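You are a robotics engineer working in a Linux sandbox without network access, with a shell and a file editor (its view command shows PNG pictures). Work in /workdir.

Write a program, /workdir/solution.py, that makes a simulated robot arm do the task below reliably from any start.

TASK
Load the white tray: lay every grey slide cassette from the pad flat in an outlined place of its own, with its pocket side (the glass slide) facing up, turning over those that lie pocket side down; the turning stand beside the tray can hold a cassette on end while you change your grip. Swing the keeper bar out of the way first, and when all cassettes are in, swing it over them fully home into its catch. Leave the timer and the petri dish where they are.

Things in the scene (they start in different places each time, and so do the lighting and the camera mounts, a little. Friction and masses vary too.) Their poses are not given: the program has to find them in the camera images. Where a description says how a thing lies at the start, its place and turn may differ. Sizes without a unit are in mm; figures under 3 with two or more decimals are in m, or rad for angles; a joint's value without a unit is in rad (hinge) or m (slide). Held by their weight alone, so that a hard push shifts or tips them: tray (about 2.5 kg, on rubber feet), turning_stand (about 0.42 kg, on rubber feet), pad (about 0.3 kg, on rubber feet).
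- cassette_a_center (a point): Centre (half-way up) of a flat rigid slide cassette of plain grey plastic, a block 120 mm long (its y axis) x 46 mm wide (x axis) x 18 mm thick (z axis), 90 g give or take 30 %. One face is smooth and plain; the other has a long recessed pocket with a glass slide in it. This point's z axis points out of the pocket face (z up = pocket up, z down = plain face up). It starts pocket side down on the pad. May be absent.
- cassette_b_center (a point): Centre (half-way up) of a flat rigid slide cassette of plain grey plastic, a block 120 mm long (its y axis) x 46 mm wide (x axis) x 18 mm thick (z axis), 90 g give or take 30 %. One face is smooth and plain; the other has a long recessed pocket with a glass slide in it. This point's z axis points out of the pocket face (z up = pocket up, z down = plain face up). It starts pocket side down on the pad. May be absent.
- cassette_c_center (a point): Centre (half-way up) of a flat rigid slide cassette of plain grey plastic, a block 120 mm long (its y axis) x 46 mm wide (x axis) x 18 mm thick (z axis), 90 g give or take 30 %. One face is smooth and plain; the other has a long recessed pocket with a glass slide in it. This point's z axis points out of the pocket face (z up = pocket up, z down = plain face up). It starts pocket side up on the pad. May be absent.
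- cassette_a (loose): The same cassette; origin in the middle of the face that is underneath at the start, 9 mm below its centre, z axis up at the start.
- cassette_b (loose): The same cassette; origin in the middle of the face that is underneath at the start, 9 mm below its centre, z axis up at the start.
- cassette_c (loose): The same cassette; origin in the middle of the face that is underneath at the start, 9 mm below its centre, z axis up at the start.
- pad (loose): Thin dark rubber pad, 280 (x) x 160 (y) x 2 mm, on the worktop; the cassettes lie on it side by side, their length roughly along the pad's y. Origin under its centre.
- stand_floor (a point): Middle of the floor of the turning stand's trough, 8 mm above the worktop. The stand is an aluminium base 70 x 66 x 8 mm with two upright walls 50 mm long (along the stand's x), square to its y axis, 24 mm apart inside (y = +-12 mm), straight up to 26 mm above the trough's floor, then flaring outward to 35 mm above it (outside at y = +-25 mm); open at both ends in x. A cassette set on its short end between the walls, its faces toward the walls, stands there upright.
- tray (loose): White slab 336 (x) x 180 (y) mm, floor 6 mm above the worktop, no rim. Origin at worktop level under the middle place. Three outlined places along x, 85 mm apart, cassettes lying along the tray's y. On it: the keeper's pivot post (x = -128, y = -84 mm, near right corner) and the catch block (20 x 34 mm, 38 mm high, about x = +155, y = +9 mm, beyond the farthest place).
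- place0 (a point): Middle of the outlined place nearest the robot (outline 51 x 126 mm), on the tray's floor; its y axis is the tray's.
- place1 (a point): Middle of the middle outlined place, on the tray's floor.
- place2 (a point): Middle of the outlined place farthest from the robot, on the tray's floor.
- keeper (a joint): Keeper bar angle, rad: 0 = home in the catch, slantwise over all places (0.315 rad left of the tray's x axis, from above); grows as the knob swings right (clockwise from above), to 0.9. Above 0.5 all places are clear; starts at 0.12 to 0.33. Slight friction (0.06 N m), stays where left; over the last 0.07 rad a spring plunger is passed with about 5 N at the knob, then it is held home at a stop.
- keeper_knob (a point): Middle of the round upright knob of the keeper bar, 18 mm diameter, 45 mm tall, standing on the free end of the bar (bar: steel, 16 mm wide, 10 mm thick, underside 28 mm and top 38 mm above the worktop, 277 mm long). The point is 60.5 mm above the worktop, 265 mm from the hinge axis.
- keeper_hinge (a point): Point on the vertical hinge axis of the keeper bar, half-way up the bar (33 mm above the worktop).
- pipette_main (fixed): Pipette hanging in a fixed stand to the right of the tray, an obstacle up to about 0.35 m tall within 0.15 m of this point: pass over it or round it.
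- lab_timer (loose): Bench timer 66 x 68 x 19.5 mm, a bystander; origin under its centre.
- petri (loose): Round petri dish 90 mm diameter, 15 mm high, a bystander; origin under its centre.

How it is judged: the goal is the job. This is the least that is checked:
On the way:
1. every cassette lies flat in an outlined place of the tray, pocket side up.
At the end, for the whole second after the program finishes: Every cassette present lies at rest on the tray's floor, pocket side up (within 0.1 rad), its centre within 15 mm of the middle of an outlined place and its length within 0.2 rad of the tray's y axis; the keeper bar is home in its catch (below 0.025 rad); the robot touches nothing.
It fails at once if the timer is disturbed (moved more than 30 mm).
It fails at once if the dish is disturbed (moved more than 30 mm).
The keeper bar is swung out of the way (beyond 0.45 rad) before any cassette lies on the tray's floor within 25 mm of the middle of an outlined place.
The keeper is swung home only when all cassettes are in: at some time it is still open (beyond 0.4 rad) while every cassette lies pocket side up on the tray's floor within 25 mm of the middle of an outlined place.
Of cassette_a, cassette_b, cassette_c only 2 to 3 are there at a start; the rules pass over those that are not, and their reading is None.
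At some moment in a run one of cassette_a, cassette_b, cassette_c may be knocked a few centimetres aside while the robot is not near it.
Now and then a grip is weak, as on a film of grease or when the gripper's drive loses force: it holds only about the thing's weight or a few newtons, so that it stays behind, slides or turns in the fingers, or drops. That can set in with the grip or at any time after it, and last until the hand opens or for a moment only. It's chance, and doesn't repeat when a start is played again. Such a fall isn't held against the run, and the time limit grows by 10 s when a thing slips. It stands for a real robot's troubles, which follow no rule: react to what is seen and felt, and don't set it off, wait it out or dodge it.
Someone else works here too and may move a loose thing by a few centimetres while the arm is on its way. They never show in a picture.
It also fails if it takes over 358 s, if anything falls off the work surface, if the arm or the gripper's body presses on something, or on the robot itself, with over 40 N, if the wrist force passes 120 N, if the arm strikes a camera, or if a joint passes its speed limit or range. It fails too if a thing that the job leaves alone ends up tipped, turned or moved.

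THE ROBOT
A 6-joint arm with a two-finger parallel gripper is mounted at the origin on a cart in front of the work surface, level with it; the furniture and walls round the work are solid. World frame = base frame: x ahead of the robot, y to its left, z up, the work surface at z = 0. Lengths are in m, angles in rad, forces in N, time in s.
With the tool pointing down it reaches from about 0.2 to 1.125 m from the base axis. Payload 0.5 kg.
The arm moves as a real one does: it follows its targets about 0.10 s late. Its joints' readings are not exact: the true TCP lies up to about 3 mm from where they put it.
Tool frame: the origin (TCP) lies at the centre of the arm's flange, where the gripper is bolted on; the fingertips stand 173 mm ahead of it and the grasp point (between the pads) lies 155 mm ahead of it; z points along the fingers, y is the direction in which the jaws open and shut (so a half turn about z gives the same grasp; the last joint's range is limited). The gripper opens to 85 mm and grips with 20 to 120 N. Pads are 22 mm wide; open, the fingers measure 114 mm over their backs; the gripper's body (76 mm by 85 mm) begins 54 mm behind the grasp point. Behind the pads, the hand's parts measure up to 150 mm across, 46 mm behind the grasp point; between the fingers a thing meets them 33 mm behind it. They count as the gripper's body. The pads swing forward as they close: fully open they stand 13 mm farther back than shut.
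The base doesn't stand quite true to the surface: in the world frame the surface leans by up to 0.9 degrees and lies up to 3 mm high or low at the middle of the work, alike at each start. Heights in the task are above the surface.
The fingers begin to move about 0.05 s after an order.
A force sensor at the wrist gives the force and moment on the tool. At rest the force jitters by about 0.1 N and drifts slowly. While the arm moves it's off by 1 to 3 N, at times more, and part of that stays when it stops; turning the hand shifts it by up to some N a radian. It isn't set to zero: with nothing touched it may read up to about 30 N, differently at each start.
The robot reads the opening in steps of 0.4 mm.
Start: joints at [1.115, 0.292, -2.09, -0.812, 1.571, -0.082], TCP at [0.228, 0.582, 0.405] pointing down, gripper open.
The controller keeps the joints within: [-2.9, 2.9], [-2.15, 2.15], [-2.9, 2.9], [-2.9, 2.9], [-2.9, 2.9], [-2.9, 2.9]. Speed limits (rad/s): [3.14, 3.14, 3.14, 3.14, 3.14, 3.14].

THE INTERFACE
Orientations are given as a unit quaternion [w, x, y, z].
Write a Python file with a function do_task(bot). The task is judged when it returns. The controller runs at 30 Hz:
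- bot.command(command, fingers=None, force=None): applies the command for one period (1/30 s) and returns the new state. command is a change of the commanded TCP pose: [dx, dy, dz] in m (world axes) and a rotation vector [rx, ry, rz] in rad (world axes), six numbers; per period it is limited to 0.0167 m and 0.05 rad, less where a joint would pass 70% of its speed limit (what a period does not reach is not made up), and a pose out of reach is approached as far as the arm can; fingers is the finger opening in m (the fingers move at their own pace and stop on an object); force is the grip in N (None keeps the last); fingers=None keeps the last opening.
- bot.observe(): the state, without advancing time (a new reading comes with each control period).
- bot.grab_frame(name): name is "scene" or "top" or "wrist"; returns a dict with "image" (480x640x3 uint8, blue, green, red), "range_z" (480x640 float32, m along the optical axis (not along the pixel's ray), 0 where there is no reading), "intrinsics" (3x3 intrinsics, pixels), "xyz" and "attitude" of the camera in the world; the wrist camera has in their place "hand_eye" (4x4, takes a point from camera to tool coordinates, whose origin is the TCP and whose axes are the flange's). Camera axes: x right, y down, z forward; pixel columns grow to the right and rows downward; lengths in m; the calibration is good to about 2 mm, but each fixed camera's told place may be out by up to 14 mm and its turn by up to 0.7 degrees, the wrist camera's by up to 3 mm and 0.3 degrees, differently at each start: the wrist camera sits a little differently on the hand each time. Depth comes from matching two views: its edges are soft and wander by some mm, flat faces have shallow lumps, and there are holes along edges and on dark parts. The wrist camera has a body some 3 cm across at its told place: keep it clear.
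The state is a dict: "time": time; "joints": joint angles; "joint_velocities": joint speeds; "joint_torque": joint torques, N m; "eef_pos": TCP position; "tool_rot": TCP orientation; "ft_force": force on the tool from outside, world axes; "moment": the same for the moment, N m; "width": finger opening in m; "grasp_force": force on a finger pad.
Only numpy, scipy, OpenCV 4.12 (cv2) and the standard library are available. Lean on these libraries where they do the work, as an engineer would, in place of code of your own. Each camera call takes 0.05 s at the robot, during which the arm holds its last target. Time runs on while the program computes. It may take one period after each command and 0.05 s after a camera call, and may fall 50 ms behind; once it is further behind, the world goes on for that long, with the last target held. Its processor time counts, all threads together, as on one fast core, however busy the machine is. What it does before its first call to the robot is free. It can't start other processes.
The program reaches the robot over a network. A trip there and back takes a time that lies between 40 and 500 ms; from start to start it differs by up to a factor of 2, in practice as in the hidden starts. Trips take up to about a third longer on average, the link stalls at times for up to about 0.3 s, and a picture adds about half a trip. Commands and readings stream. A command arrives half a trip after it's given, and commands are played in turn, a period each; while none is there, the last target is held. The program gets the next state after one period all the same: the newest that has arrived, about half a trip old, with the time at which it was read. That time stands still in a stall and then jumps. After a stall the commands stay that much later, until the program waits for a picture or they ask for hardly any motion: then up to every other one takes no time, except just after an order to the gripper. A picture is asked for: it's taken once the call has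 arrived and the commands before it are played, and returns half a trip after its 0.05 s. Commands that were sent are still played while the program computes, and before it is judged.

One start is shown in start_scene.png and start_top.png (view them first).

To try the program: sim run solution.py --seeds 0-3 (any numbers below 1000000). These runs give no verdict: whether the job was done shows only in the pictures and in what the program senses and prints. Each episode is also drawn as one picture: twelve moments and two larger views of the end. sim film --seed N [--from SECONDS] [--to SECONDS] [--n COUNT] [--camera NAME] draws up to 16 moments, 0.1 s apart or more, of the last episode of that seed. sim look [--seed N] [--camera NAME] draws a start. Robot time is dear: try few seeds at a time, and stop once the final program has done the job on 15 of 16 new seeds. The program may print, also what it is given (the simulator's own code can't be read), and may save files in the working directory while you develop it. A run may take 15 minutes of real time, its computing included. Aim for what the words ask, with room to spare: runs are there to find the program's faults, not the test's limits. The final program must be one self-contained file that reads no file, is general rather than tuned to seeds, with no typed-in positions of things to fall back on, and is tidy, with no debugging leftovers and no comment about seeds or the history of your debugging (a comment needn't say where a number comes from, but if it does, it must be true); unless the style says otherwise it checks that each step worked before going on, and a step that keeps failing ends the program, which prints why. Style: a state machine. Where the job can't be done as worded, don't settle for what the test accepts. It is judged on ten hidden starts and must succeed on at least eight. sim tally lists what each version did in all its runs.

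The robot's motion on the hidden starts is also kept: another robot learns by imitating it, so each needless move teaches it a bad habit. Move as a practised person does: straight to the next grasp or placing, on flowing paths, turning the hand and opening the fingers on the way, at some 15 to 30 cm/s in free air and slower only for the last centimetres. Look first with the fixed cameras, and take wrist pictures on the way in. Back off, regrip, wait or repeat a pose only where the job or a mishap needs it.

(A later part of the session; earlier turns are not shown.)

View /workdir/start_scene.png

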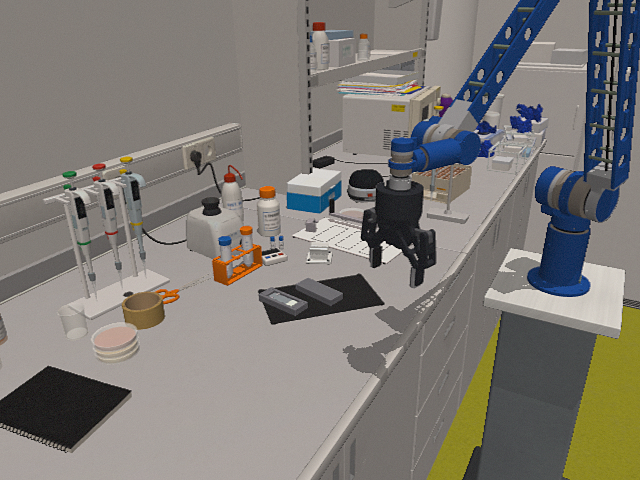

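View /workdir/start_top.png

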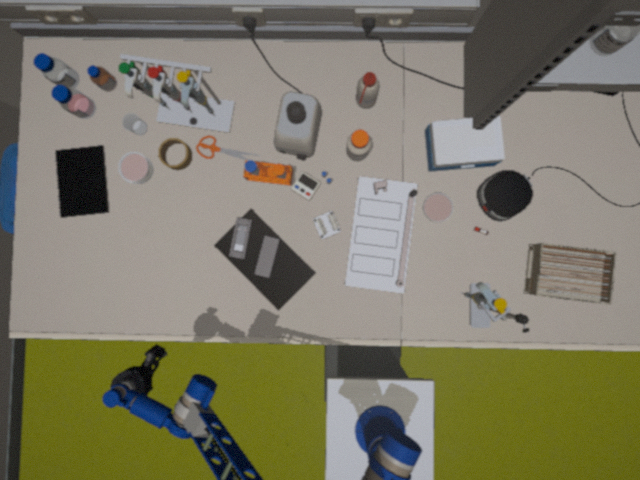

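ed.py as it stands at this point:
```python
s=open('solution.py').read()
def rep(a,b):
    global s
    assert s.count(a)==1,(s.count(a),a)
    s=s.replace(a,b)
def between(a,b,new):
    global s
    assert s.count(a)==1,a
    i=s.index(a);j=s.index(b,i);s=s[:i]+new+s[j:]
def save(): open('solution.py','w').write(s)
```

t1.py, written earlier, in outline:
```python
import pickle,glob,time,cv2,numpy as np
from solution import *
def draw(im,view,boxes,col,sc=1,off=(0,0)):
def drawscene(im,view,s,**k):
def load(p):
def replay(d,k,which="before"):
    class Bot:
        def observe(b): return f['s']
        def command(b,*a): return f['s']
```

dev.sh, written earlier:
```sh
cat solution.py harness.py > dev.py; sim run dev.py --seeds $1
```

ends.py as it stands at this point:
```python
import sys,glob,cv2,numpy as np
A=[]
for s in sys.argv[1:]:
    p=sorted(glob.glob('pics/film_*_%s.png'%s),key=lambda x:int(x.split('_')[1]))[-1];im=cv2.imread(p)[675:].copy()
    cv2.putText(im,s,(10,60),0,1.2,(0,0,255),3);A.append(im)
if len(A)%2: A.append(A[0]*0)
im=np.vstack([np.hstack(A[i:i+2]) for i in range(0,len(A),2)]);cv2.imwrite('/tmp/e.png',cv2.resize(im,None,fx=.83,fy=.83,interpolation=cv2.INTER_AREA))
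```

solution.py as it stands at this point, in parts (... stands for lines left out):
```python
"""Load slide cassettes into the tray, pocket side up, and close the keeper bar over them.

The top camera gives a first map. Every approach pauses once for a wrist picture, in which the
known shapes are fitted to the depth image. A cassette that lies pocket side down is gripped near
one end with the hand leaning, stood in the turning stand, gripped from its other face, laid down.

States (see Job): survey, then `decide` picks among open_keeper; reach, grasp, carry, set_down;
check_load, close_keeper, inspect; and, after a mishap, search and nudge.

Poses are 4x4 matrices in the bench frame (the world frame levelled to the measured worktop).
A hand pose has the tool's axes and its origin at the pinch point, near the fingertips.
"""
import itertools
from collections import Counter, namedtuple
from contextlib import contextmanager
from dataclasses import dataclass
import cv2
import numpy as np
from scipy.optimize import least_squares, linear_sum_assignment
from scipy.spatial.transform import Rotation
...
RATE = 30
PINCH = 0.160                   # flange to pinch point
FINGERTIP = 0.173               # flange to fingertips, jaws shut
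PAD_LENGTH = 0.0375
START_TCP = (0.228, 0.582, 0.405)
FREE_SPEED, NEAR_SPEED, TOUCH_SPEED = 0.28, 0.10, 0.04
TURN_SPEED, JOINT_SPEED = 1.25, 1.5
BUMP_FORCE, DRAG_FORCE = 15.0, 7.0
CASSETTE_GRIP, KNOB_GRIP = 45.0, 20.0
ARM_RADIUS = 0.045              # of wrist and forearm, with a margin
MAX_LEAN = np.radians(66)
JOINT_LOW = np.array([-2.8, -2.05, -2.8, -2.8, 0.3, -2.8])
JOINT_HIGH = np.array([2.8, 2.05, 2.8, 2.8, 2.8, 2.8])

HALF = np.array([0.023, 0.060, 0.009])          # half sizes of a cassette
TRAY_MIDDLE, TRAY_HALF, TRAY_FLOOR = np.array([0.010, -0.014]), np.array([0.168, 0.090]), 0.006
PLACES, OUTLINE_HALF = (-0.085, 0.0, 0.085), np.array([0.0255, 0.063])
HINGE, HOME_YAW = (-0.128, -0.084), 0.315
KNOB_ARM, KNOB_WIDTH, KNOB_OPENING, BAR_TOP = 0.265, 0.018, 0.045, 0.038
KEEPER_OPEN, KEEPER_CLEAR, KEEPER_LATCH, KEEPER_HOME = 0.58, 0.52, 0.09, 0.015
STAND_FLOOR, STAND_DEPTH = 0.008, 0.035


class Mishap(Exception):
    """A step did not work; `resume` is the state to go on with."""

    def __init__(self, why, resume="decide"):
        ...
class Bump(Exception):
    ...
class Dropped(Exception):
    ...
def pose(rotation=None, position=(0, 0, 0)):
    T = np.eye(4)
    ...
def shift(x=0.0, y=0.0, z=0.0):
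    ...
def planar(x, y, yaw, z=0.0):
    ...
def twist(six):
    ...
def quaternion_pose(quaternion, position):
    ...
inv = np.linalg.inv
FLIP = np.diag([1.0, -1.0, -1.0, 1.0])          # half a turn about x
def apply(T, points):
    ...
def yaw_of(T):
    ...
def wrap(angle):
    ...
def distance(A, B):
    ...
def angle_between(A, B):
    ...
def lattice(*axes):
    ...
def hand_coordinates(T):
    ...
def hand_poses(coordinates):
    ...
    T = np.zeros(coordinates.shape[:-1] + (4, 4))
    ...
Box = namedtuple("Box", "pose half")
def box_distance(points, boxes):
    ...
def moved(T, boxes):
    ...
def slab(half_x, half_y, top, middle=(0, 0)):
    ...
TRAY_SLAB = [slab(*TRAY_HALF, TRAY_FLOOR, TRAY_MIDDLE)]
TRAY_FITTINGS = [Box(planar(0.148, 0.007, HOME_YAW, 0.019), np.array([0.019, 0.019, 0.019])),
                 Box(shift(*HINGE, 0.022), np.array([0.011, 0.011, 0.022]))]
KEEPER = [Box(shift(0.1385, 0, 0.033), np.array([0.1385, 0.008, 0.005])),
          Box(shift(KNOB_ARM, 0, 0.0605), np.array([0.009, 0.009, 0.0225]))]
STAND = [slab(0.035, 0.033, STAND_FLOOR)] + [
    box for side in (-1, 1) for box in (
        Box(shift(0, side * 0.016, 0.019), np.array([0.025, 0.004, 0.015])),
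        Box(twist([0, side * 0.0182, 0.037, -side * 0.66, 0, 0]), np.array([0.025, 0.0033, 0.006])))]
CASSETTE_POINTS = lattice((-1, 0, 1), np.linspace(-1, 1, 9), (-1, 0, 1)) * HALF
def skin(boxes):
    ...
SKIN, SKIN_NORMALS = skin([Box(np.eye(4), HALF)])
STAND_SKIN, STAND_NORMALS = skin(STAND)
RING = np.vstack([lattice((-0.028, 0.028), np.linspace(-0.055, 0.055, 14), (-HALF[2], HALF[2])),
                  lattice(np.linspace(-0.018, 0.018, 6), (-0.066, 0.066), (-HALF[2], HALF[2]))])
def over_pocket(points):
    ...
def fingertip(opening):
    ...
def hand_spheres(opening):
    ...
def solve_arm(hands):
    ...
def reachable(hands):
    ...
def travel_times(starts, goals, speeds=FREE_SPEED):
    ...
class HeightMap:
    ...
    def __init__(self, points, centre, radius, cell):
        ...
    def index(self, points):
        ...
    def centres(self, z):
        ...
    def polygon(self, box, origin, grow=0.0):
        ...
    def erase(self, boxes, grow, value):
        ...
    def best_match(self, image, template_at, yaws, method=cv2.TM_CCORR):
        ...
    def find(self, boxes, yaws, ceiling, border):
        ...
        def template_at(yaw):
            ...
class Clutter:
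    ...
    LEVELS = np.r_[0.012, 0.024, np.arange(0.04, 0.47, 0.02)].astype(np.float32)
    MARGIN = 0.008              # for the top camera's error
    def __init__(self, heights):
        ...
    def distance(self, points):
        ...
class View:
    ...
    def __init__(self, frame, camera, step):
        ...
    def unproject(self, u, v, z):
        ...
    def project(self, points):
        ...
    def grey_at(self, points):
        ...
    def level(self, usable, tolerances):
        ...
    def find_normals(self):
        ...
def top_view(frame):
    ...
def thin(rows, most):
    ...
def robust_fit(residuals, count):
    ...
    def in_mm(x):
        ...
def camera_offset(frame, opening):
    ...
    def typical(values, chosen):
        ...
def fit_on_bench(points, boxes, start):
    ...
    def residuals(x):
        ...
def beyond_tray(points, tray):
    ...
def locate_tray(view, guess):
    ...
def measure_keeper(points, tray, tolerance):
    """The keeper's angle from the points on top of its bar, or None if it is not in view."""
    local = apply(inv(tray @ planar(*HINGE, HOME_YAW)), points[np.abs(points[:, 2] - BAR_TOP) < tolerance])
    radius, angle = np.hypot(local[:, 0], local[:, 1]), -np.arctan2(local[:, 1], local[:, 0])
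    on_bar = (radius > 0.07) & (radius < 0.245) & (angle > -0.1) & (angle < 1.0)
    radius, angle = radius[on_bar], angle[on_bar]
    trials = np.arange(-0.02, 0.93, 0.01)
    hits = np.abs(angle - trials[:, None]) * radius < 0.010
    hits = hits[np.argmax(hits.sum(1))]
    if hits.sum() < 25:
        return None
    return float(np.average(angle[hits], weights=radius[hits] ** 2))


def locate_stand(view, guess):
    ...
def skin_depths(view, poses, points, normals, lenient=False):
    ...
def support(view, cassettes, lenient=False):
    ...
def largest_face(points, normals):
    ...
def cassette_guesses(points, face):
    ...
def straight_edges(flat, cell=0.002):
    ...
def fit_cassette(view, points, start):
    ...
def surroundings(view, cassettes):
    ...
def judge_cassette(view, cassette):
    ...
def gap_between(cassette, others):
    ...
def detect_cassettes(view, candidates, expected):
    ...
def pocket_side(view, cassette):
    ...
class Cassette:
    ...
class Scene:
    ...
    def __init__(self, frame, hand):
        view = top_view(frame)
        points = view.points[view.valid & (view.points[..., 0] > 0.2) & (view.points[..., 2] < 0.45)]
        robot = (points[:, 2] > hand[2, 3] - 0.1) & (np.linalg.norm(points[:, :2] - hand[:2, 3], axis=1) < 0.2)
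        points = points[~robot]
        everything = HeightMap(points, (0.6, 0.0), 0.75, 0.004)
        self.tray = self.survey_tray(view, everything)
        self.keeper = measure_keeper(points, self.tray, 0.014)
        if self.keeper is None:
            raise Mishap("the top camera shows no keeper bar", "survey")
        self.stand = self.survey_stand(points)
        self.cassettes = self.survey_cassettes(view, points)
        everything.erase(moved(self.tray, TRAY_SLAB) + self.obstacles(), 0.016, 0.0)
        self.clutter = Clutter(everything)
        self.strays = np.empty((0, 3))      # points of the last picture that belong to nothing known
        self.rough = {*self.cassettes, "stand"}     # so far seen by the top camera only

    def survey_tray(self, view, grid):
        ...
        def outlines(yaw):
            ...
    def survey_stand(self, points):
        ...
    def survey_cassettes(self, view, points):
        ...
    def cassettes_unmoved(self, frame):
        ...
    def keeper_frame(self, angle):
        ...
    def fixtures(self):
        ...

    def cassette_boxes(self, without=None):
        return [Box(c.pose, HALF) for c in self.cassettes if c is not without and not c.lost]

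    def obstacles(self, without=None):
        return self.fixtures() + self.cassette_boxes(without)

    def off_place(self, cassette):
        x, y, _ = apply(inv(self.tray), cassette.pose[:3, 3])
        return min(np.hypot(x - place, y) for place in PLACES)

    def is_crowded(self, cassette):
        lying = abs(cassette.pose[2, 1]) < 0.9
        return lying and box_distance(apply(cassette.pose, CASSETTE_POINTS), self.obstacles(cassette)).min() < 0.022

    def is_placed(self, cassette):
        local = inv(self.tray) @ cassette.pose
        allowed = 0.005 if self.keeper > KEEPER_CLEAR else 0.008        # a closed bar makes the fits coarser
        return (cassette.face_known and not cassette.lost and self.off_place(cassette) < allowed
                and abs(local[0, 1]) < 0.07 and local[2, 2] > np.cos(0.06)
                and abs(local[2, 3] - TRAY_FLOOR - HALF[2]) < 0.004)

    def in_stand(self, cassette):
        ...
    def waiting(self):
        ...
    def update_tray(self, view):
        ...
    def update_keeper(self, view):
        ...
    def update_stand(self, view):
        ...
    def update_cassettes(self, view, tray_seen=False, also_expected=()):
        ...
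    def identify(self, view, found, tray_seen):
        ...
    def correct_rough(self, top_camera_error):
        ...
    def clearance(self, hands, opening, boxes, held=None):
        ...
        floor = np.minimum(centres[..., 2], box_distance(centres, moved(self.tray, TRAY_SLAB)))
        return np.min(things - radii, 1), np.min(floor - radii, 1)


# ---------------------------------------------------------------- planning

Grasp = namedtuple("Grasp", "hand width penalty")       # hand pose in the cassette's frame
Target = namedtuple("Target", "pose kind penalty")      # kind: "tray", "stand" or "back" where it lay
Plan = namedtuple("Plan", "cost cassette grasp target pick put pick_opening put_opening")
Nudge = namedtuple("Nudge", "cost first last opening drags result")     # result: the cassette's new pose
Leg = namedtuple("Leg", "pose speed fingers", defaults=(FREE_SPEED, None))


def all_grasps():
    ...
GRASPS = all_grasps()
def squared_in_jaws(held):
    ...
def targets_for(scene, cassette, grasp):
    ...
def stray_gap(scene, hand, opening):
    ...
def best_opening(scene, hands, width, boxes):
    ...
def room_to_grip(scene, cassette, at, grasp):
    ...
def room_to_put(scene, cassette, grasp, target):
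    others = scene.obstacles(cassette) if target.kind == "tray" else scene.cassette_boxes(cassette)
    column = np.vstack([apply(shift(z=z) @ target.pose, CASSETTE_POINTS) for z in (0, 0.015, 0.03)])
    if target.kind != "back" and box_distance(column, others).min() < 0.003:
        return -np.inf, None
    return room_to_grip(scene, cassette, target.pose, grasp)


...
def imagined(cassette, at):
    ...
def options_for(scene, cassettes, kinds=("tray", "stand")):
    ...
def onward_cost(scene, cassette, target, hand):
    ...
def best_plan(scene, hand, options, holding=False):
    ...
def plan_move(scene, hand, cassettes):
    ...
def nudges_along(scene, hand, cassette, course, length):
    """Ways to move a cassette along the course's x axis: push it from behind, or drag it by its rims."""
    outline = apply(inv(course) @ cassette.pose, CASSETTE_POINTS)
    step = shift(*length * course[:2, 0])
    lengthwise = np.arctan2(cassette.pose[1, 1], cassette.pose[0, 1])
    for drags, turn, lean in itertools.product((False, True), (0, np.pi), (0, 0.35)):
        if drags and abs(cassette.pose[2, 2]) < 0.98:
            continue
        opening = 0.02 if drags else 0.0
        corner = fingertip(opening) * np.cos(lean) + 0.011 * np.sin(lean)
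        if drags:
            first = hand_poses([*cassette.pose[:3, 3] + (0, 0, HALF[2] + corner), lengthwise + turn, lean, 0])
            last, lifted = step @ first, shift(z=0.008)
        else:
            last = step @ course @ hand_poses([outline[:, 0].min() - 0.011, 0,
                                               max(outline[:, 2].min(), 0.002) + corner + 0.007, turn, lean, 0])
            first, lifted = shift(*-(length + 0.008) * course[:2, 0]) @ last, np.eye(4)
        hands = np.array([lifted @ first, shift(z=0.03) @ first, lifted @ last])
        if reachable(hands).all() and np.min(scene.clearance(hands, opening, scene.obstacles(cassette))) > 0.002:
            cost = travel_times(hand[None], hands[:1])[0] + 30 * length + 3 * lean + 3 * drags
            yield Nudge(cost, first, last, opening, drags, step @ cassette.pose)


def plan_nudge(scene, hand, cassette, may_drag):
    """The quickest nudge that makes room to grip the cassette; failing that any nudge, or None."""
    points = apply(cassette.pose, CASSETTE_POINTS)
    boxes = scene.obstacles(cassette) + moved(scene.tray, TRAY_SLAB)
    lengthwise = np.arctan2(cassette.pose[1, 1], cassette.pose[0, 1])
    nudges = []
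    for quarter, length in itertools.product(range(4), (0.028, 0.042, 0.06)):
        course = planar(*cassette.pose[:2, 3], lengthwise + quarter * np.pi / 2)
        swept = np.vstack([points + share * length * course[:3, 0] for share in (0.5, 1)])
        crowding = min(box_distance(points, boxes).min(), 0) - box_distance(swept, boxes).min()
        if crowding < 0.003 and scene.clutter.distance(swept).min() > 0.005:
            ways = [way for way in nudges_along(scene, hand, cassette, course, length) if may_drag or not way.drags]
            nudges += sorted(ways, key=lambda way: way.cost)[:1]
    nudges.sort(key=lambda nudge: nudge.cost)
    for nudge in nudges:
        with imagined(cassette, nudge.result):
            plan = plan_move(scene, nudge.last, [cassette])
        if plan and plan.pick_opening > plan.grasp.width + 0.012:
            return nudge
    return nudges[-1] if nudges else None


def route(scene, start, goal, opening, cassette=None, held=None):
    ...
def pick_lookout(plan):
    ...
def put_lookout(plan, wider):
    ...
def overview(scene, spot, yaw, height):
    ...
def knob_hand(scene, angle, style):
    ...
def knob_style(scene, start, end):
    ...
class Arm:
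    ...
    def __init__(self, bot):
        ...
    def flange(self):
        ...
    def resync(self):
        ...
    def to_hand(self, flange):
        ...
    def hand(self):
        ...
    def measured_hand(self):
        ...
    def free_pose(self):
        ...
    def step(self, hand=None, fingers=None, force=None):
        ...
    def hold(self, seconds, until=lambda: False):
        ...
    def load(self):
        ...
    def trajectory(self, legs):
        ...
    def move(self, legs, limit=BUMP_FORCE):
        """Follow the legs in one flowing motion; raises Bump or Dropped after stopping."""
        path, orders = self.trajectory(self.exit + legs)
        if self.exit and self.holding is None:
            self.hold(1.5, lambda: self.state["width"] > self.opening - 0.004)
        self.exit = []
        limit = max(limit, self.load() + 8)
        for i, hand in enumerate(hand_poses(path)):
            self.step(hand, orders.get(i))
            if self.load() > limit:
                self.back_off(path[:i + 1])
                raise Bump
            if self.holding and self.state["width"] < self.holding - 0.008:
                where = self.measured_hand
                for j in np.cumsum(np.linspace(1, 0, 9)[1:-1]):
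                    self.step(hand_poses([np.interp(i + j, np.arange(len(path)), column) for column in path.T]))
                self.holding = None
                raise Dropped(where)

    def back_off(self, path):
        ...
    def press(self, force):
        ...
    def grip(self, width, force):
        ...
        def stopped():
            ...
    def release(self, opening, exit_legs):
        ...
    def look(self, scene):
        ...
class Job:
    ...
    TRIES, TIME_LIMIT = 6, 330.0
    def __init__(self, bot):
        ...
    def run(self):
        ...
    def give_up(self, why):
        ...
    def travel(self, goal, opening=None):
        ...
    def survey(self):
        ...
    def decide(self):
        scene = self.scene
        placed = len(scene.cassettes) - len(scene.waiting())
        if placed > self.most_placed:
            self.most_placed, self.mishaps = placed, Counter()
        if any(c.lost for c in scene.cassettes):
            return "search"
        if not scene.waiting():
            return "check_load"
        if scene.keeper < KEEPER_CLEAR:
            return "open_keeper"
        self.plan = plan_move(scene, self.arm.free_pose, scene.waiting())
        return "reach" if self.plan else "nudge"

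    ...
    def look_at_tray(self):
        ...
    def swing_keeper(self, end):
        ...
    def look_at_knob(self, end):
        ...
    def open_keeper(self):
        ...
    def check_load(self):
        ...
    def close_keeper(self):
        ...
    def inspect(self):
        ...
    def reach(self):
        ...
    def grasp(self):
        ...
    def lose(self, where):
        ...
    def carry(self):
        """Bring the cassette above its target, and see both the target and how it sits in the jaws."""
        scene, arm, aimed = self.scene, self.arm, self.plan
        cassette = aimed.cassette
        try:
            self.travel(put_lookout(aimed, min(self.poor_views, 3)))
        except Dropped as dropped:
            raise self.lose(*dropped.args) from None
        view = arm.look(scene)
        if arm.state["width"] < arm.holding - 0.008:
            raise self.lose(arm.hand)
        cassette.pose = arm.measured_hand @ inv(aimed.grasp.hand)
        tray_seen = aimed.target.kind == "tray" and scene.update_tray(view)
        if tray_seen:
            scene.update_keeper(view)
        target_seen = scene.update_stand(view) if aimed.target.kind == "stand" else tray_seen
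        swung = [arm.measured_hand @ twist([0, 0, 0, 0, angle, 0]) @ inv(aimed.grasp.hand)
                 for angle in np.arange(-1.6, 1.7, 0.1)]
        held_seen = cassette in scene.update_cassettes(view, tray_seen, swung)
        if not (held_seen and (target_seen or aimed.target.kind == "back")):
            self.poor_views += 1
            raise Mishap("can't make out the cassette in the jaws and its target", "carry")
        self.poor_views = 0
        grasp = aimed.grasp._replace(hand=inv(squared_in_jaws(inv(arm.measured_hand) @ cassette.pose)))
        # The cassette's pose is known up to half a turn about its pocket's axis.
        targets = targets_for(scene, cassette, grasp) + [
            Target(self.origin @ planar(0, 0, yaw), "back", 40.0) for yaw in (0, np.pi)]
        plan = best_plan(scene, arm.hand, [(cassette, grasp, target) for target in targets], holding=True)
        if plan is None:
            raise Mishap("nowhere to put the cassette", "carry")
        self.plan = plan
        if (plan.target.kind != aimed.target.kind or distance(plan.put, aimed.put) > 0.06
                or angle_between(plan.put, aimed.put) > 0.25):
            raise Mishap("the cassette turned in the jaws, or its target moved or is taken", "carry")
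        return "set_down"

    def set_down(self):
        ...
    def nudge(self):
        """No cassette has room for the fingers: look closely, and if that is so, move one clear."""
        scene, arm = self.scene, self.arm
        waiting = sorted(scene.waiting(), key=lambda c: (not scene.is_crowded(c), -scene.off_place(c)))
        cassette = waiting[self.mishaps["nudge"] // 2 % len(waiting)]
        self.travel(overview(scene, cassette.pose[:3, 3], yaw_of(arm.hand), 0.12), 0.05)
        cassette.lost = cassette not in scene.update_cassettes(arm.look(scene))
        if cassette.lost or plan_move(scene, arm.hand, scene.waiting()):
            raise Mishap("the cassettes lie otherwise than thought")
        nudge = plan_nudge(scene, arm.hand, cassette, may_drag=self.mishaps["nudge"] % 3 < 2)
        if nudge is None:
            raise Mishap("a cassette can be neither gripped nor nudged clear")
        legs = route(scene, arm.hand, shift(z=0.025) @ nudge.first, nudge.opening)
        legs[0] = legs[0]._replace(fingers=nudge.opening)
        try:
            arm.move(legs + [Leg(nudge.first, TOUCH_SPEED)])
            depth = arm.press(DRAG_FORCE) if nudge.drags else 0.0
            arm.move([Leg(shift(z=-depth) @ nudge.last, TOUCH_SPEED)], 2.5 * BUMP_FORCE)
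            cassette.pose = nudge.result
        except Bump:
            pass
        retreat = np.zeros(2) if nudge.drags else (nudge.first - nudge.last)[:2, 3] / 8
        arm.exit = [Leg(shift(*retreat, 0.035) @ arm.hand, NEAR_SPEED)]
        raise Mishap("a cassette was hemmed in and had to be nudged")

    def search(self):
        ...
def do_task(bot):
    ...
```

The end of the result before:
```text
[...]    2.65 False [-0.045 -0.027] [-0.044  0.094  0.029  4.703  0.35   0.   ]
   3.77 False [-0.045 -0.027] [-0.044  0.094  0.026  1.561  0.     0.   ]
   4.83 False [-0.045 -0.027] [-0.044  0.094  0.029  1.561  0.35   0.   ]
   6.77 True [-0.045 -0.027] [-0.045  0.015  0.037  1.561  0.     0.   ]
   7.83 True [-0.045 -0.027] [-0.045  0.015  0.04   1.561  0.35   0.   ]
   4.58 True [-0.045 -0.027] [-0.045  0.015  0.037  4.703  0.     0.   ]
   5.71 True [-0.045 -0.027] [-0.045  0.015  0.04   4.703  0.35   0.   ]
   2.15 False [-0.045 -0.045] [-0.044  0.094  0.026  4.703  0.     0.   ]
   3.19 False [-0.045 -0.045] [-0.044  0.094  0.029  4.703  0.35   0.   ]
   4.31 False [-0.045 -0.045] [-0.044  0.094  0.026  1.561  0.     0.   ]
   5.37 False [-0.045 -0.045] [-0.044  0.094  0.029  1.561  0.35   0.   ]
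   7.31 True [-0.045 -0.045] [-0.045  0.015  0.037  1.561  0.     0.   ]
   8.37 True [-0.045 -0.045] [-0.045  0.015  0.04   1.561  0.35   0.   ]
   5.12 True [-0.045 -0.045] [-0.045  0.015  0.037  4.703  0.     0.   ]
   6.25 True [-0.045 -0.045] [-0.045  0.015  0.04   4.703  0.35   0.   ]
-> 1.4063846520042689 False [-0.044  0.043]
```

```bash
cd /workdir && cp solution.py v1.py && python3 - <<'E'
from ed import *
rep("KEEPER_OPEN, KEEPER_CLEAR, KEEPER_LATCH, KEEPER_HOME = 0.58, 0.52, 0.09, 0.015","KEEPER_OPEN, KEEPER_CLEAR, KEEPER_LATCH, KEEPER_HOME = 0.58, 0.51, 0.09, 0.015")
rep("    if hits.sum() < 25:\n        return None\n    return float(np.average","    if hits.sum() < 25 or np.percentile(radius[hits], 90) < 0.15:\n        return None\n    return float(np.average")
rep("        limit = max(limit, self.load() + 8)\n","        limit += self.load()\n")
rep("""        self.cassettes = self.survey_cassettes(view, points)
""","""        self.cassettes = self.survey_cassettes(view, points)
        self.berths = [cassette.pose for cassette in self.cassettes]    # where they lay on the pad
""")
rep("""# kind: "tray", "stand" or "back" where it lay""","""# kind: "tray", "stand" or "back" on the pad""")
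rep("""    if target.kind != "back" and box_distance(column, others).min() < 0.003:""","""    if box_distance(column, others).min() < 0.003:""")
rep("""        # The cassette's pose is known up to half a turn about its pocket's axis.
        targets = targets_for(scene, cassette, grasp) + [
            Target(self.origin @ planar(0, 0, yaw), "back", 40.0) for yaw in (0, np.pi)]
""","""        targets = targets_for(scene, cassette, grasp) + [
            Target(spot @ planar(0, 0, yaw) @ side, "back", 40.0)
            for spot in scene.berths + [self.origin] for yaw in (0, np.pi) for side in (np.eye(4), FLIP)]
""")
rep("""or "back" on the pad""","""or, failing both, "back\"""")
rep("""        if not (held_seen and (target_seen or aimed.target.kind == "back")):
""","""        # A target that the cassette keeps hiding is taken to be where it was last seen.
        if not (held_seen and (target_seen or aimed.target.kind == "back" or self.poor_views >= 2)):
""")
rep("""    def off_place(self, cassette):
        x, y, _ = apply(inv(self.tray), cassette.pose[:3, 3])
""","""    def off_place(self, at):
        x, y, _ = apply(inv(self.tray), at[:3, 3])
""")
rep("self.off_place(cassette) < allowed","self.off_place(cassette.pose) < allowed")
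rep("-scene.off_place(c))","-scene.off_place(c.pose))")
rep("""            cost = travel_times(hand[None], hands[:1])[0] + 30 * length + 3 * lean + 3 * drags
            yield Nudge(cost, first, last, opening, drags, step @ cassette.pose)
""","""            cost = travel_times(hand[None], hands[:1])[0] + 30 * length + 3 * lean + 3 * drags
            yield Nudge(cost + astray, first, last, opening, drags, result)
""")
rep("""    step = shift(*length * course[:2, 0])
""","""    step = shift(*length * course[:2, 0])
    result = step @ cassette.pose
    astray = 120 * scene.off_place(result) if beyond_tray(cassette.pose[:3, 3], scene.tray) < 0 else 0.0
""")
rep("""        with imagined(cassette, nudge.result):
""","""        short = shift(*(cassette.pose - nudge.result)[:2, 3] / 5)       # a nudge tends to fall a little short
        with imagined(cassette, short @ nudge.result):
""")
save()
E
grep -n "off_place" solution.py; cat t10.py; python3 - <<'E'
from t1 import *
np.set_printoptions(suppress=True,precision=3,linewidth=200)
d=load(glob.glob('runs/27_*')[0])
for k in (11,13):
    s,V,arm=replay(d,k,'after');s.update_cassettes(V);c=s.cassettes[2]
    n=plan_nudge(s,arm.hand,c,True);print('->',n.cost,n.drags,(inv(s.tray)@n.result)[:2,3])
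for r in (27,26,25,24,23,22,20,18,17,16,15,14):
  d=load(glob.glob('runs/%d_*'%r)[0]);o=[]
  for k,sh in enumerate(d['shots']):
    st=d['frames'][sh['i']]['state']
    if st in('open_keeper','check_load','inspect') or st=='carry' and abs(sh['after']['keeper']-sh['before']['keeper'])>0:
        s,V,arm=replay(d,k,'after');o.append((st[:4],round(sh['after']['keeper'],3),s.update_keeper(V) and round(s.keeper,3)))
  print(r,o)
E
```

```text
778:    def off_place(self, at):
789:        return (cassette.face_known and not cassette.lost and self.off_place(cassette.pose) < allowed
1047:    astray = 120 * scene.off_place(result) if beyond_tray(cassette.pose[:3, 3], scene.tray) < 0 else 0.0
1558:        waiting = sorted(scene.waiting(), key=lambda c: (not scene.is_crowded(c), -scene.off_place(c.pose)))
from t1 import *
np.set_printoptions(suppress=True,precision=3,linewidth=200)
d=load(glob.glob('runs/12_*')[0]);s,v,arm=replay(d,4);print(s.update_stand(v),s.stand[:2,3])
def P(p): print('   plan',None if p is None else (round(p.cost,1),p.pick[:3,3],np.degrees(hand_coordinates(p.pick)[3:]).round(),p.pick_opening,p.put[:3,3],p.target.kind))
d=load(glob.glob('runs/11_*')[0])
for k in (11,12):
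  s,v,arm=replay(d,k);s.update_cassettes(v,True);print([(inv(s.tray)@c.pose)[:2,3] for c in s.cassettes])
  t=time.time();P(plan_move(s,arm.hand,s.waiting()));print(time.time()-t)
  for c in s.cassettes:
    t=time.time();p=plan_nudge(s,arm.hand,c,True);print(p and [p.drags]+[(inv(s.tray)@x)[:3,3] for x in (p.first,p.result)],time.time()-t)
    if p:
        with imagined(c,p.result): P(plan_move(s,p.last,[c]))
# sweep of jammed layouts in the tray
rng=np.random.default_rng(0);s.strays=np.empty((0,3));res=Counter()
for i in range(40):
    k=rng.integers(3);side=1 if k==0 else -1 if k==2 else rng.choice([-1,1])
    s.cassettes=[Cassette(s.tray@planar(x,0,0,.015)) for x in PLACES];c=s.cassettes[k];dy=rng.uniform(-.03,.05);g=rng.uniform(0,.02)
    c.pose=s.tray@planar(PLACES[k]+side*(.039-g),dy,0,.015)
    p=plan_move(s,arm.hand,s.waiting())
    if p: res['direct']+=1;continue
    q=plan_nudge(s,arm.hand,c,True)
    if not q: res['stuck']+=1;print(k,side,dy,g);continue
    with imagined(c,q.result): ok=plan_move(s,q.last,[c]) is not None
    res["drag" if q.drags else "push",ok]+=1
    if not ok: print('no',k,side,dy,g)
print(res)
-> 5.418537363968838 True [-0.087 -0.007]
-> 6.398802931707051 True [-0.087  0.015]
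27 [('open', 0.151, 0.151), ('carr', 0.567, 0.567), ('carr', 0.588, False), ('carr', 0.572, False), ('carr', 0.516, False)]
26 [('open', 0.262, 0.262), ('carr', 0.562, 0.563), ('carr', 0.543, 0.543), ('chec', 0.577, 0.577), ('insp', 0.0, 0.0)]
25 [('open', 0.185, 0.185), ('carr', 0.543, 0.543), ('carr', 0.567, 0.567), ('carr', 0.569, 0.569), ('chec', 0.575, 0.575), ('insp', -0.001, -0.001)]
24 [('open', 0.144, 0.144), ('carr', 0.558, 0.558), ('carr', 0.548, 0.548), ('chec', 0.579, 0.579), ('insp', -0.0, 0.0)]
23 [('open', 0.133, 0.133), ('carr', 0.567, 0.567), ('carr', 0.548, 0.549), ('carr', 0.527, False), ('chec', 0.58, 0.58), ('insp', -0.0, 0.0), ('open', -0.001, -0.001), ('carr', 0.57, 0.57), ('chec', 0.583, 0.583), ('insp', -0.001, -0.001)]
22 [('open', 0.222, 0.222), ('carr', 0.553, 0.553), ('carr', 0.545, 0.545), ('carr', 0.561, 0.561), ('chec', 0.575, 0.575), ('insp', 0.002, 0.002)]
20 [('open', 0.186, 0.186), ('carr', 0.55, 0.55), ('carr', 0.586, False), ('carr', 0.572, False), ('chec', 0.704, 0.703), ('insp', 0.567, 0.567), ('insp', -0.001, -0.001)]
18 [('open', 0.166, 0.166), ('carr', 0.562, 0.562), ('carr', 0.588, False), ('chec', 0.575, 0.576), ('insp', 0.0, 0.0)]
17 [('open', 0.089, 0.089), ('open', 0.054, False), ('open', 0.054, False), ('open', 0.14, 0.14), ('carr', 0.552, 0.552), ('carr', 0.542, 0.542), ('chec', 0.682, 0.682), ('insp', 0.567, 0.567), ('insp', 0.0, 0.0)]
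16 [('open', 0.305, 0.305), ('carr', 0.568, 0.568), ('carr', 0.587, False), ('carr', 0.571, 0.571), ('carr', 0.577, False), ('chec', 0.579, 0.579), ('insp', 0.002, 0.002)]
15 [('open', 0.265, 0.265), ('carr', 0.573, False), ('carr', 0.584, False), ('chec', 0.576, 0.576), ('insp', 0.002, 0.002)]
14 [('open', 0.177, 0.177), ('carr', 0.57, 0.57), ('carr', 0.587, False), ('chec', 0.574, 0.574), ('insp', 0.001, 0.001)]
```

```bash
cd /workdir && sed -i 's/= 0.58, 0.51, 0.09, 0.015/= 0.58, 0.50, 0.09, 0.015/' solution.py && sed -i '/^d=load(glob.glob(.runs\/12_/d' t10.py && python3 t10.py && sh dev.sh 104 && python3 show.py runs/28_* | tail -22
```

```text
[array([-0.042, -0.025]), array([-0.088, -0.002])]
   plan None
0.16862273216247559
[True, array([-0.042, -0.025,  0.037]), array([-0.   , -0.027,  0.015])] 0.11625337600708008
   plan (np.float64(0.2), array([ 0.551, -0.094,  0.02 ]), array([84., -0., -0.]), np.float64(0.068), array([ 0.553, -0.067,  0.02 ]), 'tray')
[True, array([-0.088, -0.002,  0.037]), array([-0.087,  0.026,  0.015])] 0.5305910110473633
   plan (np.float64(1.7), array([0.47 , 0.009, 0.02 ]), array([86., -0., -0.]), np.float64(0.068), array([ 0.64 , -0.027,  0.02 ]), 'tray')
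[array([-0.084, -0.023]), array([-0.127,  0.002])]
   plan None
0.2715189456939697
[True, array([-0.084, -0.023,  0.037]), array([-0.078,  0.036,  0.015])] 0.6381862163543701
   plan (np.float64(1.7), array([0.484, 0.018, 0.02 ]), array([81., -0.,  0.]), np.float64(0.068), array([ 0.64 , -0.027,  0.02 ]), 'tray')
[True, array([-0.127,  0.002,  0.037]), array([-0.124,  0.03 ,  0.015])] 0.49782896041870117
   plan (np.float64(1.8), array([0.438, 0.015, 0.02 ]), array([81., -0., -0.]), np.float64(0.068), array([ 0.64 , -0.027,  0.02 ]), 'tray')
Counter({('drag', True): 21, 'direct': 19})
seed 104: ran (72.75 s, 2.57 s of it while the program computed)
  peaks (forces smoothed over 0.04 s; joint_speed as a share of its limit): {'wrist_N': 11.69, 'joint_speed': 0.48}; upsets: ['cassette_a knocked at 35.7 s']
  printed:
    57.1 s, nudge: a cassette was hemmed in and had to be nudged
    Done after 71.3 s: 3 cassettes in, keeper home.
    /workdir/runs/28_3324.pkl keeper 0.0033 [[3.3, -2.2, 15.0, -0.02, 1], [86.6, -0.5, 15.2, -0.004, 1], [-84.8, -0.5, 15.3, 0.011, 1]]
seed 104 drawn, picture: /workdir/pics/film_45_104.png
1 run
28.2 grasp [442.5 238.9  96.4] [-68. -55.   0.] open 0.068 tray
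29.7 carry 
32.4 set_down [438.8  49.6  25.3] [-96.  35.   0.] open 0.068 tray
33.7 reach [430.4 500.1  20.5] [ -2. -35.   0.] open 0.068 stand
37.0 grasp [433.2 500.5  20.7] [ -2. -35.  -0.] open 0.068 stand
38.5 carry 
41.4 set_down [452.3 223.1  96. ] [-68.  55.   0.] open 0.068 stand
43.0 reach [445.5 240.   96. ] [-68. -65.   0.] open 0.068 tray
46.1 grasp [446.4 240.1  96.6] [-69. -65.   0.] open 0.068 tray
47.6 carry 
50.5 set_down [608.5  30.4  25.1] [-96.  25.   0.] open 0.06 tray
51.9 nudge 
57.1 PRINT 57.1 s, nudge: a cassette was hemmed in and had to be nudged
57.1 reach [440.8  68.5  20.2] [-95.  -0.  -0.] open 0.068 tray
58.6 grasp [440.4  65.1  20.3] [-96.  -0.   0.] open 0.068 tray
60.2 carry 
61.5 set_down [441.7  77.5  20.4] [-96.  -0.   0.] open 0.068 tray
62.7 check_load 
65.2 close_keeper 
69.0 inspect 
71.3 PRINT Done after 71.3 s: 3 cassettes in, keeper home.
71.3 PRINT /workdir/runs/28_3324.pkl keeper 0.0033 [[3.3, -2.2, 15.0, -0.02, 1], [86.6, -0.5, 15.2, -0.004, 1], [-84.8, -0.5, 15.3, 0.011, 1]]
```

```bash
cd /workdir && awk 'length>120{print NR}' solution.py; python3 - <<'E'
from t1 import *
np.set_printoptions(suppress=True,precision=3,linewidth=200)
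d=load(glob.glob('runs/27_*')[0]);s,V,arm=replay(d,15,'after');s.keeper=.45;c=s.cassettes[2]
g=Grasp(inv(c.pose)@arm.measured_hand,.046,0);o=d['shots'][14]['after']['cassettes'][2][0]
T=targets_for(s,c,g)+[Target(p@planar(0,0,y)@f,'back',40.) for p in s.berths+[o] for y in(0,np.pi) for f in(np.eye(4),FLIP)]
p=best_plan(s,arm.hand,[(c,g,t) for t in T],True);print(p.target.kind,p.put[:3,3],p.cost)
E
sim run solution.py --seeds 200-203 && python3 ends.py 200 201 202 203
```

View /tmp/e.png

```text
back [0.307 0.348 0.016] 41.24388240732681
seed 200: ran (63.47 s, 1.88 s of it while the program computed)
  peaks (forces smoothed over 0.04 s; joint_speed as a share of its limit): {'wrist_N': 11.65, 'joint_speed': 0.49}
  printed:
    Done after 62.0 s: 3 cassettes in, keeper home.
seed 201: ran (51.68 s, 1.77 s of it while the program computed)
  peaks (forces smoothed over 0.04 s; joint_speed as a share of its limit): {'wrist_N': 12.01, 'joint_speed': 0.46}; upsets: ['cassette_c knocked at 18.3 s']
  printed:
    Done after 50.2 s: 2 cassettes in, keeper home.
seed 202: ran (76.32 s, 2.33 s of it while the program computed)
  peaks (forces smoothed over 0.04 s; joint_speed as a share of its limit): {'wrist_N': 9.74, 'joint_speed': 0.52}; upsets: ['cassette_a knocked at 42.6 s']
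  printed:
    23.4 s, carry: the cassette slipped out of the jaws
    Done after 74.8 s: 3 cassettes in, keeper home.
seed 203: ran (62.48 s, 1.95 s of it while the program computed)
  peaks (forces smoothed over 0.04 s; joint_speed as a share of its limit): {'wrist_N': 12.52, 'joint_speed': 0.53}; upsets: ['tray was moved 23 mm at 3.4 s', 'cassette_c knocked at 15.7 s']
  printed:
    Done after 61.0 s: 3 cassettes in, keeper home.
seed 200 drawn, picture: /workdir/pics/film_49_200.png
seed 201 drawn, picture: /workdir/pics/film_49_201.png
seed 202 drawn, picture: /workdir/pics/film_49_202.png
seed 203 drawn, picture: /workdir/pics/film_49_203.png
4 run
```

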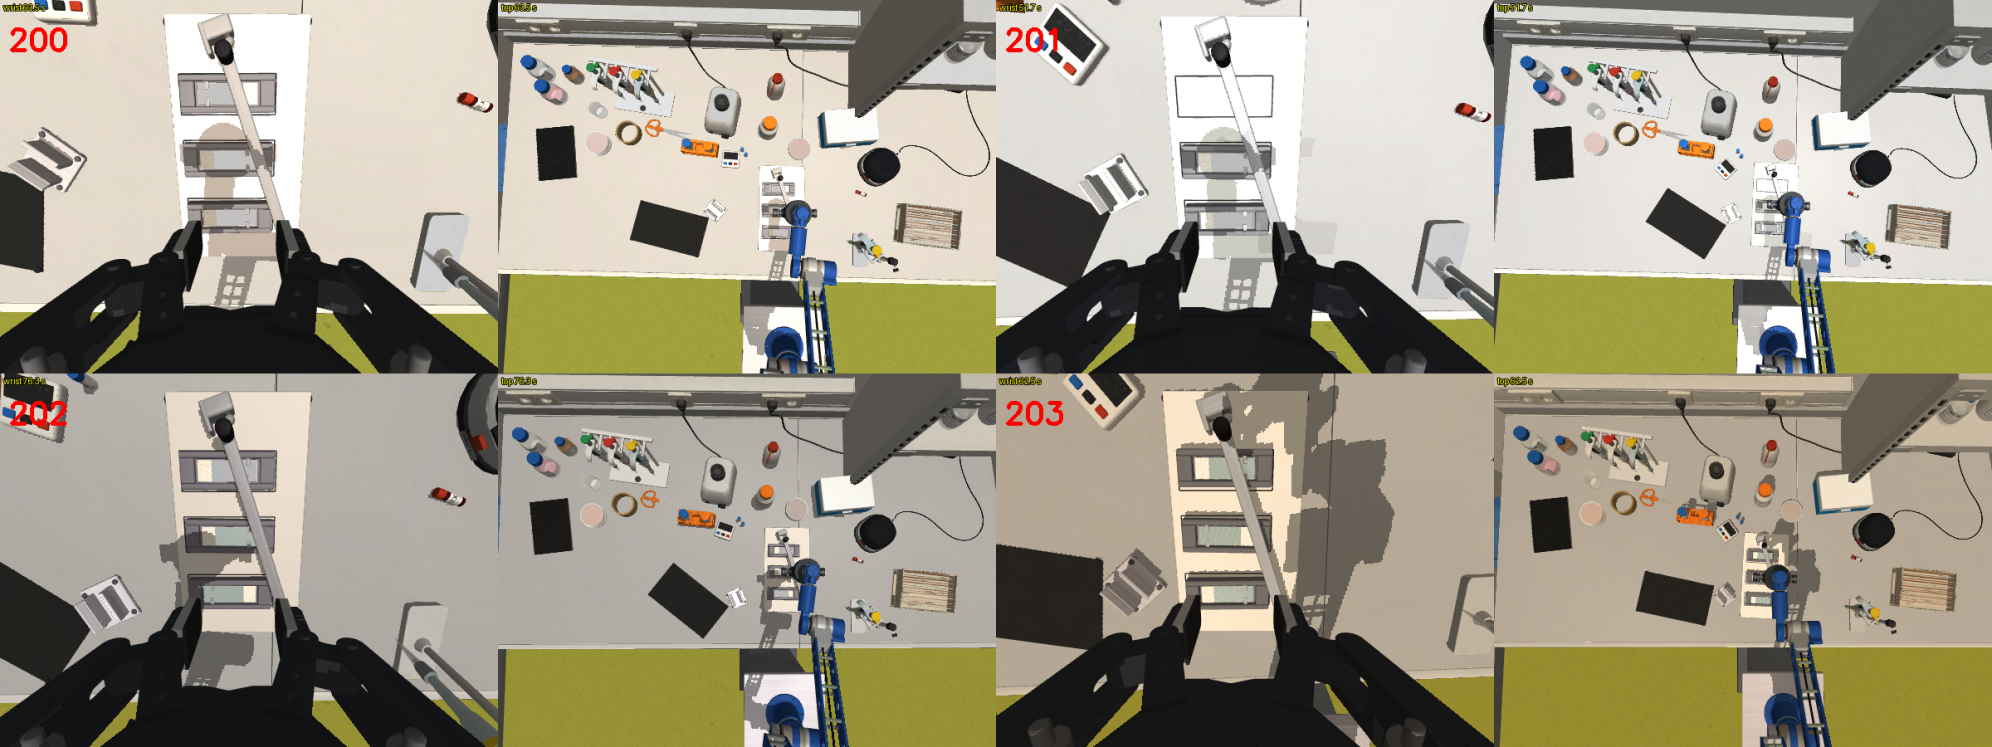

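```bash
cd /workdir && sed -i 's/^for s in sys.argv\[1:\]:/for s in [s for s in sys.argv[1:] if glob.glob("pics\/film_*_%s.png"%s)]:/' ends.py; sim run solution.py --seeds 204-207 && python3 ends.py 204 205 206 207
```

View /tmp/e.png

```text
seed 204: ran (63.0 s, 2.65 s of it while the program computed)
  peaks (forces smoothed over 0.04 s; joint_speed as a share of its limit): {'wrist_N': 13.98, 'joint_speed': 0.43}; upsets: ['cassette_b knocked at 35.9 s']
  printed:
    38.9 s, inspect: a cassette is not in its place
    41.3 s, reach: no room for the fingers at this cassette
    45.8 s, nudge: a cassette was hemmed in and had to be nudged
    50.1 s, carry: the cassette turned in the jaws, or its target moved or is taken
    Done after 61.6 s: 2 cassettes in, keeper home.
seed 205: ran (65.23 s, 1.89 s of it while the program computed)
  peaks (forces smoothed over 0.04 s; joint_speed as a share of its limit): {'wrist_N': 12.31, 'joint_speed': 0.53}; upsets: ['tray was moved 21 mm at 3.5 s', 'cassette_a knocked at 27.4 s']
  printed:
    31.4 s, carry: the cassette slipped out of the jaws
    Done after 63.8 s: 2 cassettes in, keeper home.
seed 206: ran (43.62 s, 1.44 s of it while the program computed)
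  peaks (forces smoothed over 0.04 s; joint_speed as a share of its limit): {'wrist_N': 11.32, 'joint_speed': 0.48}; upsets: ['tray was moved 22 mm at 3.3 s']
  printed:
    Done after 42.2 s: 2 cassettes in, keeper home.
seed 207: ran (70.82 s, 2.05 s of it while the program computed)
  peaks (forces smoothed over 0.04 s; joint_speed as a share of its limit): {'wrist_N': 11.44, 'joint_speed': 0.49}; upsets: ['tray was moved 16 mm at 3.2 s', 'cassette_b knocked at 49.1 s']
  printed:
    Done after 69.4 s: 3 cassettes in, keeper home.
seed 204 drawn, picture: /workdir/pics/film_53_204.png
seed 205 drawn, picture: /workdir/pics/film_53_205.png
seed 206 drawn, picture: /workdir/pics/film_53_206.png
seed 207 drawn, picture: /workdir/pics/film_53_207.png
4 run
```

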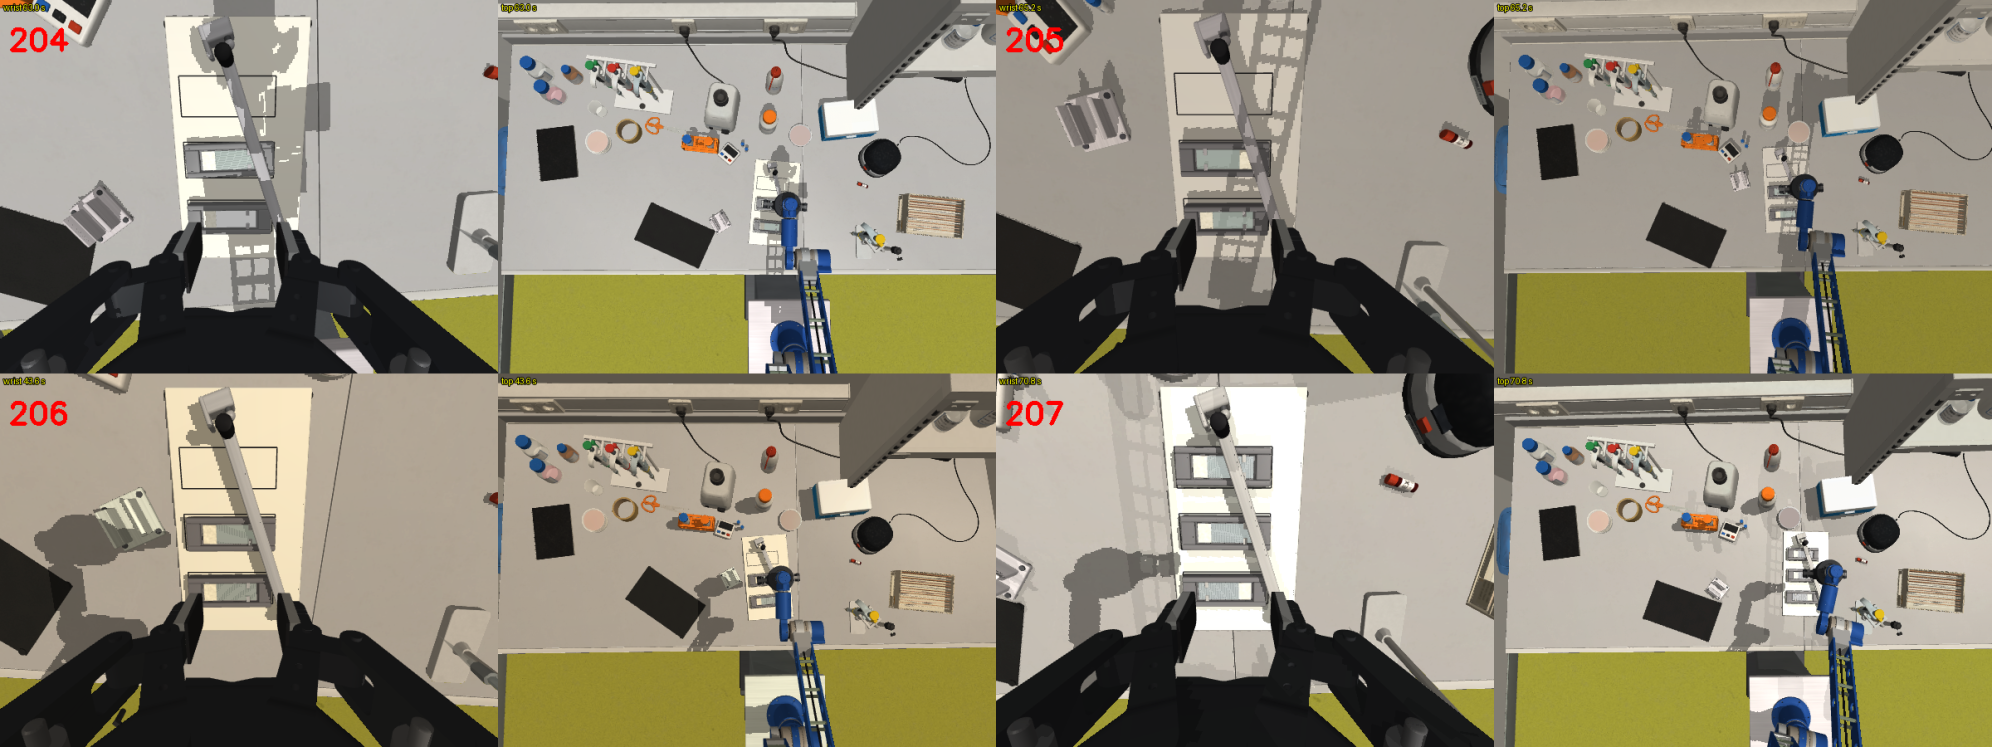

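```bash
cd /workdir && sim run solution.py --seeds 208-211 && python3 ends.py 208 209 210 211
```

View /tmp/e.png

```text
seed 208: ran (69.66 s, 2.08 s of it while the program computed)
  peaks (forces smoothed over 0.04 s; joint_speed as a share of its limit): {'wrist_N': 13.32, 'joint_speed': 0.49}; upsets: ['cassette_a knocked at 36.9 s']
  printed:
    Done after 68.2 s: 3 cassettes in, keeper home.
seed 209: ran (65.73 s, 2.09 s of it while the program computed)
  peaks (forces smoothed over 0.04 s; joint_speed as a share of its limit): {'wrist_N': 11.57, 'joint_speed': 0.5}
  printed:
    13.9 s, carry: the cassette slipped out of the jaws
    Done after 64.3 s: 3 cassettes in, keeper home.
seed 210: ran (41.73 s, 1.95 s of it while the program computed)
  peaks (forces smoothed over 0.04 s; joint_speed as a share of its limit): {'wrist_N': 14.26, 'joint_speed': 0.46}; upsets: ['tray was moved 23 mm at 4.5 s']
  printed:
    35.8 s, carry: nowhere to put the cassette
    36.7 s, carry: nowhere to put the cassette
    37.6 s, carry: nowhere to put the cassette
    38.5 s, carry: nowhere to put the cassette
    39.4 s, carry: nowhere to put the cassette
    40.3 s, carry: nowhere to put the cassette
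    Stopped: carry keeps failing: nowhere to put the cassette
seed 211: ran (73.23 s, 2.3 s of it while the program computed)
  peaks (forces smoothed over 0.04 s; joint_speed as a share of its limit): {'wrist_N': 12.04, 'joint_speed': 0.5}; upsets: ['tray was moved 22 mm at 3.6 s', 'cassette_c knocked at 30.0 s']
  printed:
    39.2 s, carry: the cassette slipped out of the jaws
    Done after 71.8 s: 3 cassettes in, keeper home.
seed 208 drawn, picture: /workdir/pics/film_57_208.png
seed 209 drawn, picture: /workdir/pics/film_57_209.png
seed 210 drawn, picture: /workdir/pics/film_57_210.png
seed 211 drawn, picture: /workdir/pics/film_57_211.png
4 run
```

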